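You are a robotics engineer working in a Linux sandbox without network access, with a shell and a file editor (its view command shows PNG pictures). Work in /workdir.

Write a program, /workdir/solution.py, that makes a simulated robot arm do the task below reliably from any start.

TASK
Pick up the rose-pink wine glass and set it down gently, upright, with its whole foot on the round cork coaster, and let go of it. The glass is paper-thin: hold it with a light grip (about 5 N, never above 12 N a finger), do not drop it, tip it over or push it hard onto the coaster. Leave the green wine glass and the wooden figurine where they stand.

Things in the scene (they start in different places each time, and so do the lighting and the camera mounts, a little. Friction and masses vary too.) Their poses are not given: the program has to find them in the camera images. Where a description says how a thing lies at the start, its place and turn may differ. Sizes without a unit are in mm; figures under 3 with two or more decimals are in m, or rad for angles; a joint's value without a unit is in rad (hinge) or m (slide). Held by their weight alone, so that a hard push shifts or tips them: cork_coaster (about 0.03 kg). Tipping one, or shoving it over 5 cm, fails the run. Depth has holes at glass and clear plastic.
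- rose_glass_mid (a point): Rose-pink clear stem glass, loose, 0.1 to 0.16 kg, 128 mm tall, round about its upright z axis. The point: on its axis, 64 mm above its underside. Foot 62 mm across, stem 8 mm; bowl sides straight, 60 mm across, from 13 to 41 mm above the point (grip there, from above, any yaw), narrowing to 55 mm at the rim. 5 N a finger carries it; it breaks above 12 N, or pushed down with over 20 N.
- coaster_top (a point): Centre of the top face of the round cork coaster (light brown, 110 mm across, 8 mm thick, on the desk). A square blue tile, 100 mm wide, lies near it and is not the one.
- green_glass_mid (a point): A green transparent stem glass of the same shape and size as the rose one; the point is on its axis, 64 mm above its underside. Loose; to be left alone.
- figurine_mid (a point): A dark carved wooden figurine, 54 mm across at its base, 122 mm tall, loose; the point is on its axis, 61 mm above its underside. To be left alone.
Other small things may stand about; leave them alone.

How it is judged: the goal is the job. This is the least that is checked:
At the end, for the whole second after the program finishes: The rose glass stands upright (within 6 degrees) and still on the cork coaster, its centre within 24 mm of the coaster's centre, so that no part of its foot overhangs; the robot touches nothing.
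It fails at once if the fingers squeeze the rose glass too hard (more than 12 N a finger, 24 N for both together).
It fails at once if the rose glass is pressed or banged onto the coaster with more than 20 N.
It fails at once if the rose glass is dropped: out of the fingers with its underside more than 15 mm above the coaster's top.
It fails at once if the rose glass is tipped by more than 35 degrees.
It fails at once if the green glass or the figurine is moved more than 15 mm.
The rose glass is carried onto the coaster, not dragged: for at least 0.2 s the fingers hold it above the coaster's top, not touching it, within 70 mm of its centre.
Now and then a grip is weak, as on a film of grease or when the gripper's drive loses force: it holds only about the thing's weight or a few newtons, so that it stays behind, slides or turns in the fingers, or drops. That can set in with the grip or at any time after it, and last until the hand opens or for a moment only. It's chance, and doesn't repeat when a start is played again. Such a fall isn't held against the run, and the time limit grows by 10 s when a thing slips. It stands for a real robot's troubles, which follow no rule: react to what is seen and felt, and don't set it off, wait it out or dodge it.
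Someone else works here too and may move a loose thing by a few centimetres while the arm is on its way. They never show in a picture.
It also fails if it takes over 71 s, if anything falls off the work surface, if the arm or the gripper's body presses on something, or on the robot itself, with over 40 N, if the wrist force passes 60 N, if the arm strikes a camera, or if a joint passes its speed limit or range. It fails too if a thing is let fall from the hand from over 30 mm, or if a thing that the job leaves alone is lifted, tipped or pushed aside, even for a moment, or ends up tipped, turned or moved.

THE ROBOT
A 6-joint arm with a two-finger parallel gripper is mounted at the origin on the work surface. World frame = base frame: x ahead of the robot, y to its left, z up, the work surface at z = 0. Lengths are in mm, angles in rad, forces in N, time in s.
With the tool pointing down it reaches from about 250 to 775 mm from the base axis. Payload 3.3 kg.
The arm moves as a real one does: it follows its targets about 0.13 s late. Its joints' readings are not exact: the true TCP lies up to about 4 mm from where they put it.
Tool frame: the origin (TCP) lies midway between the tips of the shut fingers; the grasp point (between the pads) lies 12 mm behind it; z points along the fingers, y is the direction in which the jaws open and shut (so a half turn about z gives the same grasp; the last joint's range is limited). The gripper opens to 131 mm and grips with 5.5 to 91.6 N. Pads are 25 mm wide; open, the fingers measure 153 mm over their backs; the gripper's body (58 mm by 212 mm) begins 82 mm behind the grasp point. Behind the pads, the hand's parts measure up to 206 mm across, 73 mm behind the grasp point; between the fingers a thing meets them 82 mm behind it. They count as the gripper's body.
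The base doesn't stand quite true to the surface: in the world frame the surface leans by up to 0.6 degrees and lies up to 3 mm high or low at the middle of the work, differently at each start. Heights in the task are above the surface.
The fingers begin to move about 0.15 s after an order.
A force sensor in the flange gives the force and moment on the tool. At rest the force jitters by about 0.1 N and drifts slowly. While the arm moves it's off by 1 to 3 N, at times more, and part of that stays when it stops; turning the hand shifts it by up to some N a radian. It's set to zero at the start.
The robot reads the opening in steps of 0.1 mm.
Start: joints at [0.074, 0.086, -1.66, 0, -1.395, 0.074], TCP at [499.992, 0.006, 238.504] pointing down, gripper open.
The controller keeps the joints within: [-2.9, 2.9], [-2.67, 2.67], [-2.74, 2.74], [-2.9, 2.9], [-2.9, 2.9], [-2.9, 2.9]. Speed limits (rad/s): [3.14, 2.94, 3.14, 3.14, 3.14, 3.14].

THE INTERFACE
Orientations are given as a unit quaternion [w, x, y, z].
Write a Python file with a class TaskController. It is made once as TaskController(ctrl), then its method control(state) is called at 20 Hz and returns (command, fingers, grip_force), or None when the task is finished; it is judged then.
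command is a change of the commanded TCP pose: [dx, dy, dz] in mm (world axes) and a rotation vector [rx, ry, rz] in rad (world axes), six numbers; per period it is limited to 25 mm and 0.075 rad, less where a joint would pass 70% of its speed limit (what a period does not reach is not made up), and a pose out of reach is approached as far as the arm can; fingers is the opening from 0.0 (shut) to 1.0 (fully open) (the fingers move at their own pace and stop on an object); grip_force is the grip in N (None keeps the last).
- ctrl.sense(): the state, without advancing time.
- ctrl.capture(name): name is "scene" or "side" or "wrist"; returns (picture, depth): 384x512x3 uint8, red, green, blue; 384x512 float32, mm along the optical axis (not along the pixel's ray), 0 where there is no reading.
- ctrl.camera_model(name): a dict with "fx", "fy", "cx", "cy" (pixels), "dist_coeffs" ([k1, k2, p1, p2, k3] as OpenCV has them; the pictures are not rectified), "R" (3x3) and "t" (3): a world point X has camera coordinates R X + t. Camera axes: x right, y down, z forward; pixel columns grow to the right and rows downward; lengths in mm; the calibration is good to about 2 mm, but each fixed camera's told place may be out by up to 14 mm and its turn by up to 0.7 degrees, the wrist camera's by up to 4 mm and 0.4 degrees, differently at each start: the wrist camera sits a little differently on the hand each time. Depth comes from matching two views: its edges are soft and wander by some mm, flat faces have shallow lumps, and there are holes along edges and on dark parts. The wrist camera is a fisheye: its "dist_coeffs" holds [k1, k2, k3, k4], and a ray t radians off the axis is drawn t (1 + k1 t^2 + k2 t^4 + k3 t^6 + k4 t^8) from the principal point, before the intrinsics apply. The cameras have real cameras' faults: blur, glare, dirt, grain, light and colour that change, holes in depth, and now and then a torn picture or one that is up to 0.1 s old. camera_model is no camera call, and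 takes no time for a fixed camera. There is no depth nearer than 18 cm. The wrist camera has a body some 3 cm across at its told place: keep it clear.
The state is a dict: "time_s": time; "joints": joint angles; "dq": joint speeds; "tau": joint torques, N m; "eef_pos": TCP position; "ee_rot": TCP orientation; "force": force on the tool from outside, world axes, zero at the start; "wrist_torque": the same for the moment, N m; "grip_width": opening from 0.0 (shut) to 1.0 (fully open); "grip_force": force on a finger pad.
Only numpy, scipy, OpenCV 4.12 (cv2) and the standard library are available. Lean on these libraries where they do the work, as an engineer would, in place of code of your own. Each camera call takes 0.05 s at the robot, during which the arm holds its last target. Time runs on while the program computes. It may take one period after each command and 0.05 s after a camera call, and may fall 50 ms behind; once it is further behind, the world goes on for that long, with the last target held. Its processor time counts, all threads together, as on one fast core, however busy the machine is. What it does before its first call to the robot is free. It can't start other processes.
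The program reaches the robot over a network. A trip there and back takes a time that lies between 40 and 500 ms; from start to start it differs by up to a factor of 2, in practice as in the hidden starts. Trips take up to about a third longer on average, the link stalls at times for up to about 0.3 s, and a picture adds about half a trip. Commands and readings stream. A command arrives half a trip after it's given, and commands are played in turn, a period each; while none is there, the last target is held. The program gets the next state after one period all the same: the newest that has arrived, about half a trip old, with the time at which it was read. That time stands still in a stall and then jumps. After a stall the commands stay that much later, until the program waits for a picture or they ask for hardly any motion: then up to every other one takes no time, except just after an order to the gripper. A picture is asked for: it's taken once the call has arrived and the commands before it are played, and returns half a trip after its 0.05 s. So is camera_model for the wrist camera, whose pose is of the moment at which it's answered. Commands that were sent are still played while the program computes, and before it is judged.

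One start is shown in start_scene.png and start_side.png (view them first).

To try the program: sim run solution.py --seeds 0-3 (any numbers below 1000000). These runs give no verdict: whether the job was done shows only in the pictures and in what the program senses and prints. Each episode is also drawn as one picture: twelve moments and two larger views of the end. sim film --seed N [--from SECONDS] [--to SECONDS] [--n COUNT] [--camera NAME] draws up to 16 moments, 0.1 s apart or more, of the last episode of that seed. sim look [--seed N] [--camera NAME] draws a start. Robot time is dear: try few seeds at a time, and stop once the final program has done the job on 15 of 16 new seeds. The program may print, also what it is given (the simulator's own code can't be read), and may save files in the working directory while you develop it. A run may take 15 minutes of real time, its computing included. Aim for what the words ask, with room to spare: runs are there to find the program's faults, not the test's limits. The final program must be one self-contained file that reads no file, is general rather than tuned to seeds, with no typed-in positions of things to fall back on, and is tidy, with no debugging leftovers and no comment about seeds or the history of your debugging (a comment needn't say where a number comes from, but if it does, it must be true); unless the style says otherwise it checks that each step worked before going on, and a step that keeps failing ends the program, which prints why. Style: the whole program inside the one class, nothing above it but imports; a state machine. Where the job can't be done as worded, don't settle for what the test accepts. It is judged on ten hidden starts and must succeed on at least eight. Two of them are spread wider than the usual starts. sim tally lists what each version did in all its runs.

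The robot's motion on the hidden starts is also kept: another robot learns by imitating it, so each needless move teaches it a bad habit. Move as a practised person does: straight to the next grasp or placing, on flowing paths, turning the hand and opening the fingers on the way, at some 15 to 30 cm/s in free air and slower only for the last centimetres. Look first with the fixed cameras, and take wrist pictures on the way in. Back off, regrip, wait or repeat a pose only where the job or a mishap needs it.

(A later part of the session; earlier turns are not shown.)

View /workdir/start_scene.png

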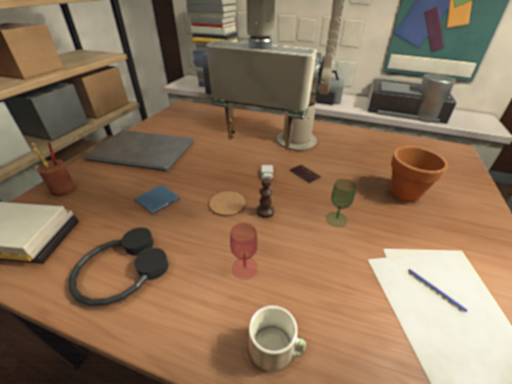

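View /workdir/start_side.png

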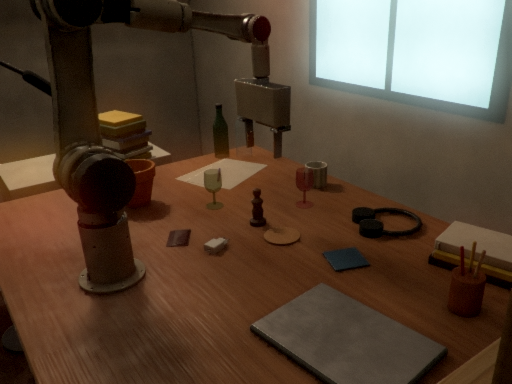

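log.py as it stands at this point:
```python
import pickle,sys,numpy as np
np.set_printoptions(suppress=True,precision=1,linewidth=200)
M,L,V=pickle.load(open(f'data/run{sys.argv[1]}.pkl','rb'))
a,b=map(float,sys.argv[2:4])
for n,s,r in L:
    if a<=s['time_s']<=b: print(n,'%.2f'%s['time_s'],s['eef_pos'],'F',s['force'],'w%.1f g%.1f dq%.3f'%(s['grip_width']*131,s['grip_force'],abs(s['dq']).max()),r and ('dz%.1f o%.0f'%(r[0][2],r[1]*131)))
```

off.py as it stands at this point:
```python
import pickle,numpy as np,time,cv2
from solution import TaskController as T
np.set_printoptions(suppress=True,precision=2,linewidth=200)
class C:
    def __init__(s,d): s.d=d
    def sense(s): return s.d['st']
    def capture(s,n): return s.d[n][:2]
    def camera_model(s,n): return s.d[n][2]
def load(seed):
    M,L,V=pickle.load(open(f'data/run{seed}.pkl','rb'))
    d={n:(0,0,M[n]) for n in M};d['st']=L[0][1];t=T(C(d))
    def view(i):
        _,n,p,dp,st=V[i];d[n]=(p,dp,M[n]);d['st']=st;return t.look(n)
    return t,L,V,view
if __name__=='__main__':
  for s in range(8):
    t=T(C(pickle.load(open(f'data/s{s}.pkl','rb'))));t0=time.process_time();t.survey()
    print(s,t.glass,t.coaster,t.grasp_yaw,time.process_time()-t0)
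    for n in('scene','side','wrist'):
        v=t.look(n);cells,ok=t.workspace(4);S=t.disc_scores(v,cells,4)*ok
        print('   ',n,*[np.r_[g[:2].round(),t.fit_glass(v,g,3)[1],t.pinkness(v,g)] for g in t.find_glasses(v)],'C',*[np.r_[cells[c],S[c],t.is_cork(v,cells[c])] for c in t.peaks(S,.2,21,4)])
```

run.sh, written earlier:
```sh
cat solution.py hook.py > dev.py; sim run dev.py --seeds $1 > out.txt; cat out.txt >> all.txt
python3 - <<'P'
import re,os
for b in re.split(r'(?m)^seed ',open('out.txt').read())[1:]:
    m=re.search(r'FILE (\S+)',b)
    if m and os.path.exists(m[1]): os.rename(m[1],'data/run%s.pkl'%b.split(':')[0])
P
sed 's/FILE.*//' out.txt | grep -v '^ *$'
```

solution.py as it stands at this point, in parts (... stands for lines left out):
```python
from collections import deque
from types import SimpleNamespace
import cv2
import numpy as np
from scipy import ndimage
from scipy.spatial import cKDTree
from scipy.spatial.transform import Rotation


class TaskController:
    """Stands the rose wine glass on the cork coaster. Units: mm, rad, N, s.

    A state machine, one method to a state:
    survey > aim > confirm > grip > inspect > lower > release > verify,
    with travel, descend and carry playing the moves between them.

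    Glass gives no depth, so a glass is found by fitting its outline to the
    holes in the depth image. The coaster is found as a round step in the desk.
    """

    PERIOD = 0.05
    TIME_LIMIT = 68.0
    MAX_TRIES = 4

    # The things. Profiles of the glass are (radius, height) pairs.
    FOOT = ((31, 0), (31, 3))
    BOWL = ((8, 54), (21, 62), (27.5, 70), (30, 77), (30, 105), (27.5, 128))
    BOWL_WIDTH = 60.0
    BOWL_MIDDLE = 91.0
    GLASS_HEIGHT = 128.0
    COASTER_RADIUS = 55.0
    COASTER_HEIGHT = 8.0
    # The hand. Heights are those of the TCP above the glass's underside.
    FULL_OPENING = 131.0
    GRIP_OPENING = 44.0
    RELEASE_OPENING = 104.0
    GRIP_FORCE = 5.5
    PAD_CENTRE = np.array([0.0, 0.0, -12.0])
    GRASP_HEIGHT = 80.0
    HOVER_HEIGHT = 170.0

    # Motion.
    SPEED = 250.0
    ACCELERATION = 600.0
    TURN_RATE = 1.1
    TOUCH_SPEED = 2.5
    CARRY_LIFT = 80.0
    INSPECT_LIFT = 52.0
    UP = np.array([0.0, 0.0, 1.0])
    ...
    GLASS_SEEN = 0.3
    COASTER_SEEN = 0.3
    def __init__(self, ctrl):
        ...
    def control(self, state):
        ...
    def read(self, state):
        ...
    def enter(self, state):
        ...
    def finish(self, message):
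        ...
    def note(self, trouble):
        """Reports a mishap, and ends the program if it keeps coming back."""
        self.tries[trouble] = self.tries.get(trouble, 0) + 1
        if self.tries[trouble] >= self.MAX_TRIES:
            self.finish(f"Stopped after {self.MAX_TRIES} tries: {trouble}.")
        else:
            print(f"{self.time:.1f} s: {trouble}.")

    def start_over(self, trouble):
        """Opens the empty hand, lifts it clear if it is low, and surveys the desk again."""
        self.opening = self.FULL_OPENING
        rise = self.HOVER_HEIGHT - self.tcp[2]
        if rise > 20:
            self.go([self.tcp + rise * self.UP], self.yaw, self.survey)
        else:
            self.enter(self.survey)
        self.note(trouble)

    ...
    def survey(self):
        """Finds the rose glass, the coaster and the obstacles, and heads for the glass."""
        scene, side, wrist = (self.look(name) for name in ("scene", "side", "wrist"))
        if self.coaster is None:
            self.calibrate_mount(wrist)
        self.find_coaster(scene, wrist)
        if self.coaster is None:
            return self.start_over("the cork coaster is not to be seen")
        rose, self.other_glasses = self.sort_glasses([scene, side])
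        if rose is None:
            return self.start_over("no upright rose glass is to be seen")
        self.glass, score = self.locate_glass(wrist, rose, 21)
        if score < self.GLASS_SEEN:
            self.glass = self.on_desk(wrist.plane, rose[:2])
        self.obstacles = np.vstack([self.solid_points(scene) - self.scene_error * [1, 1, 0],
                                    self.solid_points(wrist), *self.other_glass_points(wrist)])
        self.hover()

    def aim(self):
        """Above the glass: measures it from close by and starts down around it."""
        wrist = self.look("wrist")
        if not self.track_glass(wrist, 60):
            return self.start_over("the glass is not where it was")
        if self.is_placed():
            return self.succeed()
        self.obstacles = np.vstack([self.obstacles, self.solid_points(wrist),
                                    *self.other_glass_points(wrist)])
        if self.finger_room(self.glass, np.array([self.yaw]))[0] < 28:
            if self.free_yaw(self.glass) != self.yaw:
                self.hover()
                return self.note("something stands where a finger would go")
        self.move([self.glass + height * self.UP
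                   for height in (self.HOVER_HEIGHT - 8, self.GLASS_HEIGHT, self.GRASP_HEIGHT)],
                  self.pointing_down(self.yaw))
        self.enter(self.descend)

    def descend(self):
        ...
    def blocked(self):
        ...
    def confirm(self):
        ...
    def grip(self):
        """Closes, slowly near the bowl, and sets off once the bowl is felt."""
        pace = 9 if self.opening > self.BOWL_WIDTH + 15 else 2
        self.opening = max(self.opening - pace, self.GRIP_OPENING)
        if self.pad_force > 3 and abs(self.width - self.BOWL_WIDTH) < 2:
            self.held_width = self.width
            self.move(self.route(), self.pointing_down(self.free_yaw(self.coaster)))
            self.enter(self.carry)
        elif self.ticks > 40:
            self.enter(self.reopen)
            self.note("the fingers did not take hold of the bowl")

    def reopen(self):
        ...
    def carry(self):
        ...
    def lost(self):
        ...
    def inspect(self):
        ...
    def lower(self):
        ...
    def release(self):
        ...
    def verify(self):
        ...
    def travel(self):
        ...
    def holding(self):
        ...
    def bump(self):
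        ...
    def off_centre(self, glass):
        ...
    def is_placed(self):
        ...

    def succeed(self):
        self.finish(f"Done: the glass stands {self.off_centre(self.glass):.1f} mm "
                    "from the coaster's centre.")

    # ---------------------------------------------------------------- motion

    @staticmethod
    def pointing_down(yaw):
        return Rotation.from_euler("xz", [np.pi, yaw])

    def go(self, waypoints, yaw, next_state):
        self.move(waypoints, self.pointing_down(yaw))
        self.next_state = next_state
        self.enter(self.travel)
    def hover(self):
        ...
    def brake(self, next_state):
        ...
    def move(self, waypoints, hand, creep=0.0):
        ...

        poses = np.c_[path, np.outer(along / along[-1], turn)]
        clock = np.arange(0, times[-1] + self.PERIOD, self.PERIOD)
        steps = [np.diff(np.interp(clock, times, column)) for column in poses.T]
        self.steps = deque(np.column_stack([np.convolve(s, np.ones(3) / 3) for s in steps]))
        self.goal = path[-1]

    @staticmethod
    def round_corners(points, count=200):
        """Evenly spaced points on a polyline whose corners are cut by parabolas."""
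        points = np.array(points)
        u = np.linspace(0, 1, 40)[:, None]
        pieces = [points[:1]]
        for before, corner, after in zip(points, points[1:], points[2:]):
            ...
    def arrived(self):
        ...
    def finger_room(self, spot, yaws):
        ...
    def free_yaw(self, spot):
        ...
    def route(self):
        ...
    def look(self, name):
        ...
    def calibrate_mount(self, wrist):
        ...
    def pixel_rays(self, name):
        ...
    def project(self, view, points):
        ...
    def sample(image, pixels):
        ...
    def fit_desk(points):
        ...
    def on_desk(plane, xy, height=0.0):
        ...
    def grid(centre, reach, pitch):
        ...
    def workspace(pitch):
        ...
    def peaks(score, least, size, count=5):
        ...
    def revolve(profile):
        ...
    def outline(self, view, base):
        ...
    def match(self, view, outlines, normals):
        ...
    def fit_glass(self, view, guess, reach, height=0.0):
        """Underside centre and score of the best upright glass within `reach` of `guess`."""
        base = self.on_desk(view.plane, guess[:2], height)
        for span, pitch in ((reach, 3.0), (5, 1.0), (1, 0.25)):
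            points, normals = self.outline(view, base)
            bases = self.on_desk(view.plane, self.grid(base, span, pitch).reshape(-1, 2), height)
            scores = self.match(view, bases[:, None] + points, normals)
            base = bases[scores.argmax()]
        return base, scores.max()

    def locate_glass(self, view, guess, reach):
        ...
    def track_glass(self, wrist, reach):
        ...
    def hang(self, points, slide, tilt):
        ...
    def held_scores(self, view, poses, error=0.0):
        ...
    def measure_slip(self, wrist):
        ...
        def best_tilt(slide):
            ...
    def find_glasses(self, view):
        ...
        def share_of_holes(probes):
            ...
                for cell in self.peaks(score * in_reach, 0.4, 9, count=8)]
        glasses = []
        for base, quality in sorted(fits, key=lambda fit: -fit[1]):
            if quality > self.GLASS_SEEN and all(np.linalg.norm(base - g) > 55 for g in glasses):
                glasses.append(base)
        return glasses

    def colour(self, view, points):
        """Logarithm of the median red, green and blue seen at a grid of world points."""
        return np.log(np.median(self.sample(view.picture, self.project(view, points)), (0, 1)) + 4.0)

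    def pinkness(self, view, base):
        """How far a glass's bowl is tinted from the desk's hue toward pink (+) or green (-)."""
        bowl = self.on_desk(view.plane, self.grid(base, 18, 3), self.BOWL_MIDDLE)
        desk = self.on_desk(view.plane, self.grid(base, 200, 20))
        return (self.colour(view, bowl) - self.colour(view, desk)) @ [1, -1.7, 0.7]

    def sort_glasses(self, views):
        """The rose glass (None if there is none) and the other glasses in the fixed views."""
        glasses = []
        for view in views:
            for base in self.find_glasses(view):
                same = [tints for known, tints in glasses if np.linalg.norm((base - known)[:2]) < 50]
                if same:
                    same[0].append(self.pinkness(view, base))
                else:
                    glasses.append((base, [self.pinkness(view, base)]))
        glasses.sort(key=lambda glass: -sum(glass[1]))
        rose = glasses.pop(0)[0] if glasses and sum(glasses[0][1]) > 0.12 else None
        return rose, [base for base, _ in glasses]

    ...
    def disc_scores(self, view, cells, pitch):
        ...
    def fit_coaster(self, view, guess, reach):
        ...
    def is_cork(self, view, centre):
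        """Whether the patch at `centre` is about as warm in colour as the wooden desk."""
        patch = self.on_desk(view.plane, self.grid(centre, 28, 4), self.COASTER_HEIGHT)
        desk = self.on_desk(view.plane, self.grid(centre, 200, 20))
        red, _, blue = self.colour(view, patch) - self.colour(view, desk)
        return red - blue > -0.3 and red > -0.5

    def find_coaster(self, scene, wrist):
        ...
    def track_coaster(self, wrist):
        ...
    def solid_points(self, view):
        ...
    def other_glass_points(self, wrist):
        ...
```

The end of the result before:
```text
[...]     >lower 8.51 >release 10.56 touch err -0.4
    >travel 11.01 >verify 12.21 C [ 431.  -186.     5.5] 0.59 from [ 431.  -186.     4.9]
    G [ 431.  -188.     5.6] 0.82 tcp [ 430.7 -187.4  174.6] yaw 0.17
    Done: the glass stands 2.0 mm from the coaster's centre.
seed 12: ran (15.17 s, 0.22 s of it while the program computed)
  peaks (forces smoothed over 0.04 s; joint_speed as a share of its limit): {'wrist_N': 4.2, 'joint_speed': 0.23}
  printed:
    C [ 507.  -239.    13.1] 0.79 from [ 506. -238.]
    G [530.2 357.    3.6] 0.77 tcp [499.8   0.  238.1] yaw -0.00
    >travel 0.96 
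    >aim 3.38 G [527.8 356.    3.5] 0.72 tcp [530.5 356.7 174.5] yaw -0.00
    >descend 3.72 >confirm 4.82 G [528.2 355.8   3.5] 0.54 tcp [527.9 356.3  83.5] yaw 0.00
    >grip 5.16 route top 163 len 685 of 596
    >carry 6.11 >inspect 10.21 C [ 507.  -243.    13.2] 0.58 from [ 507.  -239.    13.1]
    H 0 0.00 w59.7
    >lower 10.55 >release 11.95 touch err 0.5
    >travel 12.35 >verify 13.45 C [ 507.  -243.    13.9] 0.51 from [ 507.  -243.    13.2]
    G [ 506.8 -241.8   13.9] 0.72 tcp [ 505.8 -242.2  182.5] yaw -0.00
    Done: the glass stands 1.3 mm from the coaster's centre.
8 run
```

```bash
cd /workdir; python3 log.py 8 5.4 6.25;echo; python3 log.py 8 11.8 12.65;echo; python3 log.py 8 18.5 19;echo; python3 log.py 7 9.9 11.7; echo; python3 log.py 12 11.7 12.4; sim film --seed 8 --from 5.4 --to 6.6 --n 12 --camera side
```

```text
grip 5.44 [446.1  59.7  81.7] F [-0.1  0.2  0.5] w59.7 g5.5 dq0.001 dz0.4 o44
carry 5.49 [446.1  59.7  81.7] F [0.2 0.6 0.5] w59.7 g5.5 dq0.001 dz1.0 o44
carry 5.54 [446.1  59.7  81.7] F [0.1 0.2 0.4] w59.7 g5.5 dq0.001 dz2.3 o44
carry 5.59 [446.1  59.7  81.7] F [0.3 0.5 0.3] w59.7 g5.5 dq0.002 dz3.6 o44
carry 5.64 [446.1  59.7  81.7] F [0.3 0.6 0.2] w59.7 g4.0 dq0.001 dz5.2 o44
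carry 5.69 [446.1  59.7  81.7] F [0.5 0.6 0.7] w59.9 g3.7 dq0.001 dz6.7 o44
carry 5.74 [446.1  59.7  81.7] F [0.  0.4 0.5] w59.9 g3.6 dq0.001 dz8.2 o44
carry 5.79 [446.1  59.7  81.7] F [0.2 0.5 0.4] w59.9 g3.6 dq0.002 dz9.2 o44
carry 5.84 [446.1  59.7  81.7] F [ 1.4  0.8 -0.2] w59.9 g3.6 dq0.028 dz9.1 o44
carry 5.89 [444.7  59.3  82.3] F [ 0.2  0.5 -1.5] w59.9 g3.6 dq0.165 dz8.0 o44
carry 5.94 [442.8  58.9  84.7] F [-0.4  0.1 -1.6] w59.9 g3.6 dq0.239 dz6.5 o44
carry 5.99 [442.3  58.9  89.7] F [ 0.1 -0.8 -2.8] w59.7 g3.6 dq0.285 dz5.2 o44
carry 6.04 [443.   59.   97.1] F [-1.2 -0.8 -1.9] w59.7 g3.6 dq0.333 dz4.2 o44
carry 6.09 [444.1  59.2 105.8] F [-0.8 -0.8 -0.4] w58.2 g0.0 dq0.362 dz3.5 o44
carry 6.14 [444.9  59.4 114.9] F [-0.1 -0.9 -0.6] w54.8 g3.3 dq0.377 dz2.8 o44
carry 6.19 [445.4  59.5 123.8] F [-0.2  1.1  0.4] w54.7 g3.6 dq0.359 dz2.1 o44
carry 6.24 [445.8  59.6 131.8] F [-0.6  0.5  1.2] w50.1 g0.0 dq0.315 dz1.0 o44

grip 11.84 [444.6  59.5  82. ] F [0.3 0.1 0.2] w59.7 g5.5 dq0.002 dz0.4 o44
carry 11.89 [444.6  59.5  82. ] F [0.4 0.2 0.1] w59.7 g5.5 dq0.002 dz1.0 o44
carry 11.94 [444.6  59.5  82. ] F [0.2 0.1 0.1] w59.7 g5.5 dq0.001 dz2.3 o44
carry 11.99 [444.6  59.5  82. ] F [ 0.   0.  -0.2] w59.7 g5.2 dq0.001 dz3.6 o44
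carry 12.04 [444.6  59.5  82. ] F [ 0.2  0.1 -0.1] w59.7 g4.7 dq0.001 dz5.2 o44
carry 12.09 [444.6  59.5  82. ] F [ 0.3  0.1 -0. ] w59.7 g4.6 dq0.001 dz6.7 o44
carry 12.14 [444.6  59.5  82. ] F [ 0.1 -0.1  0.2] w59.7 g4.6 dq0.001 dz8.2 o44
carry 12.19 [444.6  59.5  82. ] F [ 0.  -0.1 -0.1] w59.7 g4.6 dq0.001 dz9.1 o44
carry 12.24 [444.6  59.5  82. ] F [ 0.9  0.1 -0.2] w59.7 g4.6 dq0.029 dz9.1 o44
carry 12.29 [443.1  59.1  82.5] F [ 0.7  0.3 -0.9] w59.7 g4.6 dq0.167 dz8.0 o44
carry 12.34 [441.3  58.8  85. ] F [-0.7  0.7 -1. ] w59.7 g4.6 dq0.240 dz6.5 o44
carry 12.39 [440.9  58.7  90. ] F [ 0.5 -0.4 -1.9] w59.7 g4.6 dq0.285 dz5.2 o44
carry 12.44 [441.6  58.8  97.4] F [ 0.4 -0.5 -0.9] w59.7 g4.6 dq0.333 dz4.2 o44
carry 12.49 [442.6  59.  106.1] F [ 1.8  0.4 -0.2] w57.2 g0.0 dq0.364 dz3.5 o44
carry 12.54 [443.5  59.2 115.2] F [ 0.7  0.5 -1. ] w54.8 g4.6 dq0.375 dz2.8 o44
carry 12.59 [444.   59.3 124. ] F [ 0.6 -0.  -0.2] w54.6 g4.6 dq0.357 dz2.1 o44
carry 12.64 [444.4  59.4 132. ] F [-0.4  0.1  0.5] w49.6 g0.0 dq0.315 dz1.0 o44

carry 18.52 [442.7  58.9  82. ] F [-0.1  0.1  0.3] w59.7 g5.5 dq0.002 dz6.7 o44
carry 18.57 [442.6  58.9  82. ] F [-0.   0.3 -0. ] w59.7 g5.5 dq0.001 dz8.2 o44
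carry 18.62 [442.6  58.9  82. ] F [ 0.1 -0.   0.1] w59.7 g5.5 dq0.002 dz9.1 o44
carry 18.67 [442.6  58.9  82. ] F [ 1.5  0.7 -0.9] w59.7 g5.5 dq0.025 dz9.1 o44
carry 18.72 [441.2  58.6  82.5] F [ 0.5 -0.1 -2.6] w59.7 g5.5 dq0.167 dz8.0 o44
carry 18.77 [439.3  58.2  85. ] F [-0.2 -0.7 -3.3] w59.7 g5.5 dq0.241 dz6.5 o44
carry 18.82 [438.8  58.1  89.9] F [ 0.4  0.3 -3. ] w59.7 g5.5 dq0.286 dz5.2 o44
carry 18.87 [439.5  58.3  97.3] F [ 0.2 -0.1 -2. ] w59.7 g5.5 dq0.335 dz4.2 o44
carry 18.92 [440.6  58.5 106. ] F [ 0.1  1.  -2.4] w59.7 g5.5 dq0.365 dz3.5 o44
carry 18.97 [441.5  58.7 115.2] F [ 0.5  0.4 -1.2] w59.7 g5.5 dq0.378 dz2.8 o44

lower 10.12 [ 519.  -129.9  144.4] F [-0.1  0.4 -0.7] w59.7 g5.5 dq0.002 dz-1.0 o44
lower 10.18 [ 519.  -129.9  144.4] F [-0.1 -0.1 -1.1] w59.7 g5.5 dq0.001 dz-2.2 o44
lower 10.22 [ 519.  -129.9  144.4] F [-0.3  0.1 -1.1] w59.7 g5.5 dq0.001 dz-3.7 o44
lower 10.28 [ 519.  -129.9  144.4] F [ 0.   0.3 -1. ] w59.7 g5.5 dq0.003 dz-5.2 o44
lower 10.32 [ 519.  -129.9  144.3] F [-0.2  0.2 -0.9] w59.7 g5.5 dq0.013 dz-6.4 o44
lower 10.38 [ 519.1 -130.1  143.9] F [-0.6 -0.  -0.6] w59.7 g5.5 dq0.036 dz-6.6 o44
lower 10.43 [ 519.4 -130.4  142.9] F [ 0.   0.3 -0.3] w59.7 g5.5 dq0.075 dz-5.9 o44
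lower 10.47 [ 519.6 -131.   140.8] F [-0.  -0.1 -0.8] w59.7 g5.5 dq0.123 dz-4.6 o44
lower 10.53 [ 519.8 -131.7  137.3] F [-0.1 -0.9  0.4] w59.7 g5.5 dq0.177 dz-3.6 o44
lower 10.57 [ 519.9 -132.4  132.4] F [-0.1 -0.3  0.7] w59.7 g5.5 dq0.218 dz-2.8 o44
lower 10.62 [ 519.8 -133.1  126.4] F [-0.7 -0.5  0.4] w59.7 g5.5 dq0.237 dz-2.2 o44
lower 10.68 [ 519.4 -133.4  120.1] F [-0.8  0.2 -0.6] w59.7 g5.5 dq0.229 dz-1.7 o44
lower 10.72 [ 518.9 -133.5  114.1] F [-1.5  0.5 -0.9] w59.7 g5.5 dq0.199 dz-1.3 o44
lower 10.78 [ 518.5 -133.6  109. ] F [-0.5 -0.3 -1.6] w59.7 g5.5 dq0.169 dz-1.0 o44
lower 10.82 [ 518.4 -133.6  105.1] F [-0.   0.3 -1.2] w59.7 g5.5 dq0.139 dz-0.8 o44
lower 10.88 [ 518.5 -133.6  102.3] F [-0.3 -0.1 -1.9] w59.7 g5.5 dq0.113 dz-0.6 o44
lower 10.93 [ 518.8 -133.6  100.2] F [ 0.5  0.4 -1.7] w59.7 g5.5 dq0.089 dz-0.5 o44
lower 10.97 [ 519.1 -133.7   98.7] F [ 0.3  0.3 -1.7] w59.7 g5.5 dq0.070 dz-0.4 o44
lower 11.03 [ 519.3 -133.7   97.6] F [ 0.6  0.4 -1.4] w59.7 g5.5 dq0.053 dz-0.3 o44
lower 11.07 [ 519.4 -133.7   96.6] F [ 0.3  0.3 -1.4] w59.7 g5.5 dq0.042 dz-0.2 o44
lower 11.12 [ 519.5 -133.8   95.9] F [-0.1  0.2 -1.6] w59.7 g5.5 dq0.032 dz-0.2 o44
lower 11.18 [ 519.5 -133.8   95.2] F [ 0.   0.2 -1. ] w59.7 g5.5 dq0.024 dz-0.2 o44
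lower 11.22 [ 519.5 -133.8   94.7] F [-0.4 -0.1 -1.1] w59.7 g5.5 dq0.020 dz-0.1 o44
lower 11.28 [ 519.6 -133.8   94.3] F [1.  0.1 3.9] w59.7 g5.5 dq0.024 dz0.6 o104
release 11.32 [ 520.  -133.8   94.2] F [1.  0.4 4.2] w59.7 g5.5 dq0.011 dz0.0 o104
release 11.38 [ 520.1 -133.9   94.2] F [0.9 0.7 4.9] w59.7 g5.5 dq0.006 dz0.0 o104
release 11.43 [ 520.2 -133.9   94.2] F [0.8 0.1 6.8] w59.7 g5.5 dq0.009 dz0.0 o104
release 11.47 [ 520.3 -133.9   94.1] F [ 0.9 -0.6  7.4] w59.7 g5.5 dq0.001 dz0.0 o104
release 11.53 [ 520.2 -133.9   94.1] F [ 0.9 -0.4  7.3] w59.7 g5.5 dq0.001 dz0.0 o104
release 11.57 [ 520.2 -133.9   94. ] F [-0.5  0.1 -0.3] w60.7 g0.0 dq0.011 dz0.0 o104
release 11.62 [ 519.9 -133.8   93.8] F [ 0.2 -0.2  0.1] w67.6 g0.0 dq0.008 dz0.0 o104
release 11.68 [ 519.7 -133.8   93.5] F [ 0.2 -0.4  0.3] w77.8 g0.0 dq0.006 dz0.3 o104

lower 11.70 [ 506.2 -242.4   95.4] F [-0.5  0.6 -1.3] w59.7 g5.5 dq0.022 dz-0.1 o44
lower 11.75 [ 506.2 -242.4   94.9] F [-0.7  0.4 -1. ] w59.7 g5.5 dq0.017 dz-0.1 o44
lower 11.80 [ 506.2 -242.4   94.5] F [-0.6  0.5 -1.1] w59.7 g5.5 dq0.013 dz-0.1 o44
lower 11.85 [ 506.2 -242.4   94.2] F [-0.4  0.2 -1.2] w59.7 g5.5 dq0.011 dz-0.1 o44
lower 11.90 [ 506.2 -242.4   93.9] F [-0.   0.3 -1.1] w59.7 g5.5 dq0.008 dz-0.1 o44
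lower 11.95 [ 506.2 -242.4   93.7] F [-0.7  0.8  0.9] w59.7 g5.5 dq0.004 dz0.6 o104
release 12.00 [ 506.2 -242.4   93.7] F [-0.5  0.9  3.2] w59.7 g5.5 dq0.004 dz0.0 o104
release 12.05 [ 506.3 -242.4   93.7] F [-1.   0.8  3.6] w59.7 g5.5 dq0.004 dz0.0 o104
release 12.10 [ 506.3 -242.4   93.7] F [-1.1  0.8  4.1] w59.7 g5.5 dq0.001 dz0.0 o104
release 12.15 [ 506.4 -242.4   93.7] F [-1.   1.2  4.5] w59.7 g5.5 dq0.001 dz0.0 o104
release 12.20 [ 506.4 -242.4   93.7] F [-1.   1.6  4.2] w59.7 g5.5 dq0.001 dz0.0 o104
release 12.25 [ 506.4 -242.4   93.7] F [-1.3  1.2  4. ] w59.7 g5.5 dq0.001 dz0.0 o104
release 12.30 [ 506.4 -242.4   93.6] F [0.2 0.4 0.5] w63.6 g0.0 dq0.006 dz0.0 o104
release 12.35 [ 506.2 -242.3   93.3] F [-0.2  0.3  0.1] w72.5 g0.0 dq0.007 dz0.3 o104
travel 12.40 [ 506.1 -242.3   93.1] F [-0.5  0.4  0.1] w83.2 g0.0 dq0.004 dz1.0 o104
picture: /workdir/pics/part_1_8.png
```

```bash
cd /workdir; sed -i 's/MAX_TRIES = 4/MAX_TRIES = 6/' solution.py; cp hook.py hook0.py
cat hook0.py - > hook.py <<'E'
_H=TaskController
class TaskController(_H):
    done=0
    def grip(s):
        if not s.done:
            s.done=1; s.go([s.tcp+20*s.UP],s.yaw,s.grip); return
        super().grip()
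    def aim(s):
        super().aim(); s.coaster=s.coaster+[35,10,0]
E
bash run.sh 7
cat hook0.py - > hook.py <<'E'
_H=TaskController
class TaskController(_H):
    done=0;d2=0
    def carry(s):
        if not s.done and s.ticks==30: s.done=1; s.opening=66
        if s.done==1 and s.ticks==35: s.done=2; s.opening=44
        super().carry()
    def track_glass(s,*a):
        r=super().track_glass(*a)
        if not s.d2: s.d2=1; s.glass=s.glass+[22,12,0]
        return r
E
bash run.sh 9-10; cp hook0.py hook.py
```

```text
seed 7: ran (17.92 s, 0.28 s of it while the program computed)
  peaks (forces smoothed over 0.04 s; joint_speed as a share of its limit): {'wrist_N': 3.19, 'joint_speed': 0.22}
  printed:
    C [ 519.  -130.    12.3] 0.86 from [ 518. -130.]
    G [477.8 346.2   6.8] 0.79 tcp [499.8   0.  238.1] yaw -0.00
    >travel 0.80 
    >aim 3.06 G [478.5 346.5   7.8] 0.85 tcp [477.9 345.8 177.7] yaw -0.00
    >descend 3.35 >confirm 4.45 G [478.8 346.5   7.2] 0.60 tcp [478.9 347.1  87.8] yaw 0.00
    >grip 4.75 >travel 4.80 >grip 5.50 route top 187 len 605 of 473
    >carry 6.45 >inspect 10.30 C [ 524.  -132.    11.5] 0.28 from [ 554.  -120.    12.3]
    H 20 0.00 w59.2
    >lower 11.09 >release 14.86 touch err -0.5
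    >travel 15.26 >verify 16.26 C [ 519.  -134.    11.9] 0.59 from [ 519.  -128.    11.5]
    G [ 519.5 -127.    11.9] 0.84 tcp [ 518.9 -127.6  180.9] yaw 0.00
    Done: the glass stands 7.0 mm from the coaster's centre.
1 run
seed 9: ran (22.8 s, 0.3 s of it while the program computed)
  peaks (forces smoothed over 0.04 s; joint_speed as a share of its limit): {'wrist_N': 3.19, 'joint_speed': 0.2}; upsets: ['rose_glass was moved 22 mm at 2.7 s']
  printed:
    C [ 495.  -266.    12.9] 0.84 from [ 494. -266.]
    G [464.8 343.5   1.4] 0.83 tcp [499.8   0.  238.1] yaw -0.00
    >travel 0.79 
    >aim 3.08 G [445.  337.2   2.4] 0.85 tcp [464.9 343.1 172.2] yaw -0.00
    >descend 3.38 >confirm 4.47 G [443.8 336.8   1.7] 0.50 tcp [467.4 349.9  82.5] yaw 0.00
    >travel 4.77 4.8 s: the glass is off centre between the fingers.
    >confirm 5.52 G [443.8 337.    1.9] 0.60 tcp [444.  336.6  81.8] yaw 0.00
    >grip 5.81 route top 161 len 629 of 605
    >carry 6.76 >travel 8.91 >lost 9.46 >survey 9.51 9.5 s: the glass slipped out of the fingers.
    C [ 494.  -266.    13.1] 0.87 from [ 494. -266.]
    G [404.5 123.8   2.7] 0.74 tcp [402.3 -37.1 161.2] yaw -0.00
    >travel 10.28 >aim 11.79 G [404.5 125.5   3.2] 0.84 tcp [404.8 123.2 172.8] yaw -0.00
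    >descend 12.09 >confirm 13.19 G [404.  125.5   2.5] 0.60 tcp [404.6 125.8  83.6] yaw 0.00
    >grip 13.49 route top 163 len 410 of 402
    >carry 14.44 >inspect 17.49 C [ 494.  -269.    11.4] 0.59 from [ 494.  -266.    13.1]
    H 0 0.00 w59.7
    >lower 17.79 >release 19.69 touch err -0.5
    >travel 20.04 >verify 21.14 C [ 494.  -269.    12.4] 0.58 from [ 494.  -269.    11.4]
    G [ 495.  -269.    12.4] 0.84 tcp [ 494.1 -268.8  180.6] yaw -0.00
    Done: the glass stands 1.0 mm from the coaster's centre.
seed 10: ran (23.4 s, 0.27 s of it while the program computed)
  peaks (forces smoothed over 0.04 s; joint_speed as a share of its limit): {'wrist_N': 6.21, 'joint_speed': 0.21}
  printed:
    C [ 530.  -276.     6.2] 0.84 from [ 530. -274.]
    G [415.  301.2   2.2] 0.54 tcp [499.8   0.  238.1] yaw -0.00
    >travel 0.92 
    >aim 3.12 G [417.2 297.5   1.8] 0.81 tcp [415.2 300.9 172.8] yaw -0.00
    >descend 3.44 >confirm 4.74 G [416.8 297.2   1.7] 0.50 tcp [439.6 310.   82.1] yaw 0.00
    >travel 5.08 5.1 s: the glass is off centre between the fingers.
    >confirm 5.83 G [417.2 297.2   2. ] 0.57 tcp [417.2 297.   81.9] yaw 0.00
    >grip 6.15 route top 161 len 619 of 584
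    >carry 7.10 >travel 9.25 >lost 9.80 >survey 9.85 9.8 s: the glass slipped out of the fingers.
    C [ 532.  -281.     6.7] 0.88 from [ 530. -282.]
    G [366.5  77.2   1.4] 0.48 tcp [405.5 -74.1 161.3] yaw -0.00
    >travel 10.74 >aim 12.26 G [366.2  76.8   1.3] 0.83 tcp [366.8  76.7 171.4] yaw -0.00
    >descend 12.58 >confirm 13.73 G [366.8  76.8   0.9] 0.59 tcp [366.3  77.1  81.8] yaw 0.00
    >grip 14.07 route top 161 len 397 of 395
    >carry 15.02 >inspect 18.02 C [ 532.  -282.     6.4] 0.59 from [ 532.  -281.     6.7]
    H 0 0.00 w59.7
    >lower 18.35 >release 20.20 touch err -0.3
    >travel 20.60 >verify 21.70 C [ 532. -282.    7.] 0.60 from [ 532.  -282.     6.4]
    G [ 532.5 -281.8    7. ] 0.85 tcp [ 530.9 -282.1  175.8] yaw 0.00
    Done: the glass stands 0.6 mm from the coaster's centre.
2 run
```

```bash
cd /workdir; cat > ed3.py <<'E'
s=open('solution.py').read()
def between(a,b,new):
    global s
    i=s.index(a);j=s.index(b,i);s=s[:i]+new+s[j:]
def rep(a,b):
    global s
    assert s.count(a)==1,a
    s=s.replace(a,b)
between('    def start_over(','            self.go([self.tcp + rise','''    def start_over(self, trouble, height=HOVER_HEIGHT):
        """Opens the empty hand, lifts it to `height` if it is lower, and surveys again."""
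        self.opening = self.FULL_OPENING
        rise = height - self.tcp[2]
        if rise > 15:
''')
rep('''self.sort_glasses([scene, side])
        if rose is None:
            return self.start_over("no upright rose glass is to be seen")''','''self.sort_glasses([scene, side])
        if rose is None:
            return self.start_over("no upright rose glass is to be seen", self.CLEAR_VIEW_HEIGHT)''')
rep("    HOVER_HEIGHT = 170.0\n","    HOVER_HEIGHT = 170.0\n    CLEAR_VIEW_HEIGHT = 280.0\n")
rep("self.ticks > 40","self.ticks > 50")
rep('''            bases = self.on_desk(view.plane, self.grid(base, span, pitch).reshape(-1, 2), height)''','''            bases = self.on_desk(view.plane, self.round_grid(base, span, pitch), height)''')
rep('''    @staticmethod
    def workspace(''','''    def round_grid(self, centre, radius, pitch):
        cells = self.grid(centre, radius, pitch)
        return cells[np.linalg.norm(cells - centre[:2], axis=2) < radius + pitch / 2]

    @staticmethod
    def workspace(''')
rep("self.locate_glass(wrist, rose, 21)","self.locate_glass(wrist, rose, 24)")
between('    def colour(','    def sort_glasses(','''    def tint(self, view, centre, radius, height, mask):
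        """Log red, green and blue of a level round patch against the desk's. Only `mask` counts."""
        def colour(reach, level, usable):
            points = self.on_desk(view.plane, self.round_grid(centre, reach, reach / 10), level)
            pixels = self.project(view, points[None])
            values = self.sample(view.picture, pixels)[self.sample(np.float32(usable), pixels) > 0.9]
            return np.log(np.median(values, axis=0) + 4.0) if len(values) else np.full(3, np.nan)

        desk = (view.depth > 0) & (np.abs(view.height) < 5)
        return colour(radius, height, mask) - colour(200, 0, desk)

    def pinkness(self, view, base):
        """How far a glass's bowl is tinted from the desk's hue toward pink (+) or green (-)."""
        tint = self.tint(view, base, 24, self.BOWL_MIDDLE, view.depth == 0)
        return np.nan_to_num(tint) @ [1, -1.7, 0.7]

''')
between('        patch = self.on_desk(','        return red - blue','''        uncovered = (view.depth > 0) & (view.height < 18)
        red, _, blue = self.tint(view, centre, 46, self.COASTER_HEIGHT, uncovered)
''')
rep('''        if self.finger_room(self.glass, np.array([self.yaw]))[0] < 28:
            if self.free_yaw(self.glass) != self.yaw:
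                self.hover()
                return self.note("something stands where a finger would go")
''','''        cramped = self.finger_room(self.glass, np.array([self.yaw]))[0] < 28
        if cramped and abs(self.free_yaw(self.glass) - self.yaw) > 0.1:
            self.hover()
            return self.note("something stands where a finger would go")
''')
rep('''    with travel, descend and carry playing the moves between them.
''','''    with travel, descend and carry playing the moves between them, and blocked,
    reopen and lost leading back in after a mishap.
''')
open('solution.py','w').write(s)
E
python3 ed3.py; cat > t4.py <<'E'
from off import *
import sys
for s in sys.argv[1:]:
    t,L,V,view=load(s);vs=[view(i) for i in range(3)];cells,ok=t.workspace(4)
    print(s,*[np.array([t.pinkness(v,g) for g in t.find_glasses(v)]) for v in vs[:2]],end=' C ')
    for v in vs[::2]:
        S=t.disc_scores(v,cells,4)*ok
        for c in t.peaks(S,.3,21):
            r,_,b=t.tint(vs[0],cells[c],46,8,(vs[0].depth>0)&(vs[0].height<18));print('%.2f(%.2f %.2f)'%(S[c],r-b,r),end=' ')
        print('|',end=' ')
    print()
E
python3 t4.py $(seq 0 12)
cat > summ.sh <<'E'
bash run.sh $1 | grep -oE "^seed.*|'wrist_N.*|[0-9.]+ s: .*|Done.*|Stopped.*|route.*|H -?[0-9].*|touch err.*|.*Error.*" | tr '\n' '|' | sed 's/seed /\nseed /g'; echo
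E
bash summ.sh 100-107
```

```text
0 [-0.32  0.4 ] [-0.43  0.19] C 0.67(-0.11 0.08) 0.49(-1.04 -0.41) | 0.84(-0.11 0.08) 0.61(-1.04 -0.41) | 
1 [ 0.47 -0.63] [ 0.43 -0.46] C 0.72(-0.05 0.20) 0.50(-1.06 -0.49) | 0.79(-0.04 0.20) 0.62(-1.05 -0.48) | 
2 [-0.47  0.55] [ 0.4  -0.42] C 0.70(-0.11 0.13) 0.51(-1.08 -0.38) 0.32(-0.42 -0.30) | 0.81(-0.11 0.12) 0.60(-1.10 -0.38) | 
3 [ 0.46 -0.47] [ 0.4  -0.38] C 0.70(-0.05 0.13) 0.54(-1.07 -0.44) | 0.83(-0.04 0.12) 0.61(-1.06 -0.44) | 
4 [-0.46  0.48] [ 0.11 -0.31] C 0.70(-0.08 0.00) 0.54(-1.07 -0.59) 0.31(-0.32 -0.68) 0.31(-0.39 -0.32) | 0.83(-0.08 0.00) 0.62(-1.07 -0.60) | 
5 [-0.49  0.58] [-0.26  0.41] C 0.69(-0.07 0.29) 0.49(-1.12 -0.44) | 0.57(-1.13 -0.45) 0.49(-0.07 0.29) | 
6 [-0.38  0.5 ] [-0.87  0.36] C 0.71(-0.10 -0.02) 0.50(-1.06 -0.53) | 0.82(-0.09 -0.01) 0.60(-1.05 -0.53) | 
7 [-0.38  0.46] [ 0.1  -0.37] C 0.71(-0.04 0.17) 0.52(-1.03 -0.40) 0.32(-0.35 -0.19) | 0.86(-0.04 0.17) 0.60(-1.04 -0.41) | 
8 [ 0.52 -0.71] [-0.37  0.41] C 0.71(-0.09 0.16) 0.50(-1.06 -0.51) 0.32(-0.26 -0.65) | 0.82(-0.10 0.17) 0.57(-1.06 -0.51) | 
9 [-0.31  0.57] [ 0.24 -0.26] C 0.65(-0.09 0.24) 0.49(-1.03 -0.40) 0.31(-0.40 -0.23) | 0.85(-0.08 0.25) 0.59(-1.04 -0.39) | 
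10 [-0.43  0.58] [ 0.17 -0.35] C 0.71(-0.09 0.09) 0.57(-1.05 -0.61) | 0.82(-0.09 0.09) 0.58(-1.06 -0.61) | 
11 [-0.47  0.58] [ 0.39 -0.22] C 0.54(-0.15 0.06) 0.54(-1.19 -0.52) 0.30(-0.48 -0.26) | 0.59(-1.19 -0.51) 0.53(-0.15 0.06) | 
12 [-0.51  0.51] [-0.44  0.23] C 0.69(-0.08 0.29) 0.53(-1.02 -0.41) | 0.78(-0.07 0.29) 0.56(-1.02 -0.41) | 

seed 100: ran (15.81 s, 0.17 s of it while the program computed)|'wrist_N': 6.9, 'joint_speed': 0.21}|route top 163 len 519 of 443|H 0 0.00 w59.7|touch err -0.2|Done: the glass stands 2.4 mm from the coaster's centre.|
seed 101: ran (13.87 s, 0.11 s of it while the program computed)|'wrist_N': 2.8, 'joint_speed': 0.15}|route top 158 len 595 of 588|H 0 0.00 w59.7|touch err 0.4|Done: the glass stands 2.3 mm from the coaster's centre.|
seed 102: ran (13.77 s, 0.14 s of it while the program computed)|'wrist_N': 3.42, 'joint_speed': 0.27}; upsets: ['rose_glass was moved 26 mm at 1.7 s']|route top 156 len 333 of 333|H 0 0.00 w59.7|touch err -0.8|Done: the glass stands 1.0 mm from the coaster's centre.|
seed 103: ran (15.11 s, 0.28 s of it while the program computed)|'wrist_N': 6.92, 'joint_speed': 0.24}; upsets: ['rose_glass was moved 18 mm at 2.3 s']|route top 159 len 581 of 557|H 0 0.00 w59.7|touch err -0.3|Done: the glass stands 0.5 mm from the coaster's centre.|
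seed 104: ran (13.57 s, 0.19 s of it while the program computed)|'wrist_N': 7.27, 'joint_speed': 0.32}|route top 161 len 206 of 206|H 0 0.00 w59.7|touch err 0.1|Done: the glass stands 0.6 mm from the coaster's centre.|
seed 105: ran (13.59 s, 0.17 s of it while the program computed)|'wrist_N': 7.3, 'joint_speed': 0.18}; upsets: ['rose_glass was moved 29 mm at 2.0 s']|route top 163 len 269 of 266|H 0 0.00 w59.7|touch err -0.6|Done: the glass stands 1.8 mm from the coaster's centre.|
seed 106: ran (14.02 s, 0.23 s of it while the program computed)|'wrist_N': 7.39, 'joint_speed': 0.2}|route top 165 len 407 of 384|H 0 0.00 w59.7|touch err -0.5|Done: the glass stands 1.3 mm from the coaster's centre.|
seed 107: ran (27.49 s, 0.41 s of it while the program computed)|'wrist_N': 3.71, 'joint_speed': 0.43}|route top 261 len 575 of 575|7.1 s: the glass slipped out of the fingers.|route top 260 len 573 of 573|13.1 s: the glass slipped out of the fingers.|route top 261 len 571 of 571|H 0 0.00 w59.7|touch err -0.2|Done: the glass stands 0.6 mm from the coaster's centre.|
```

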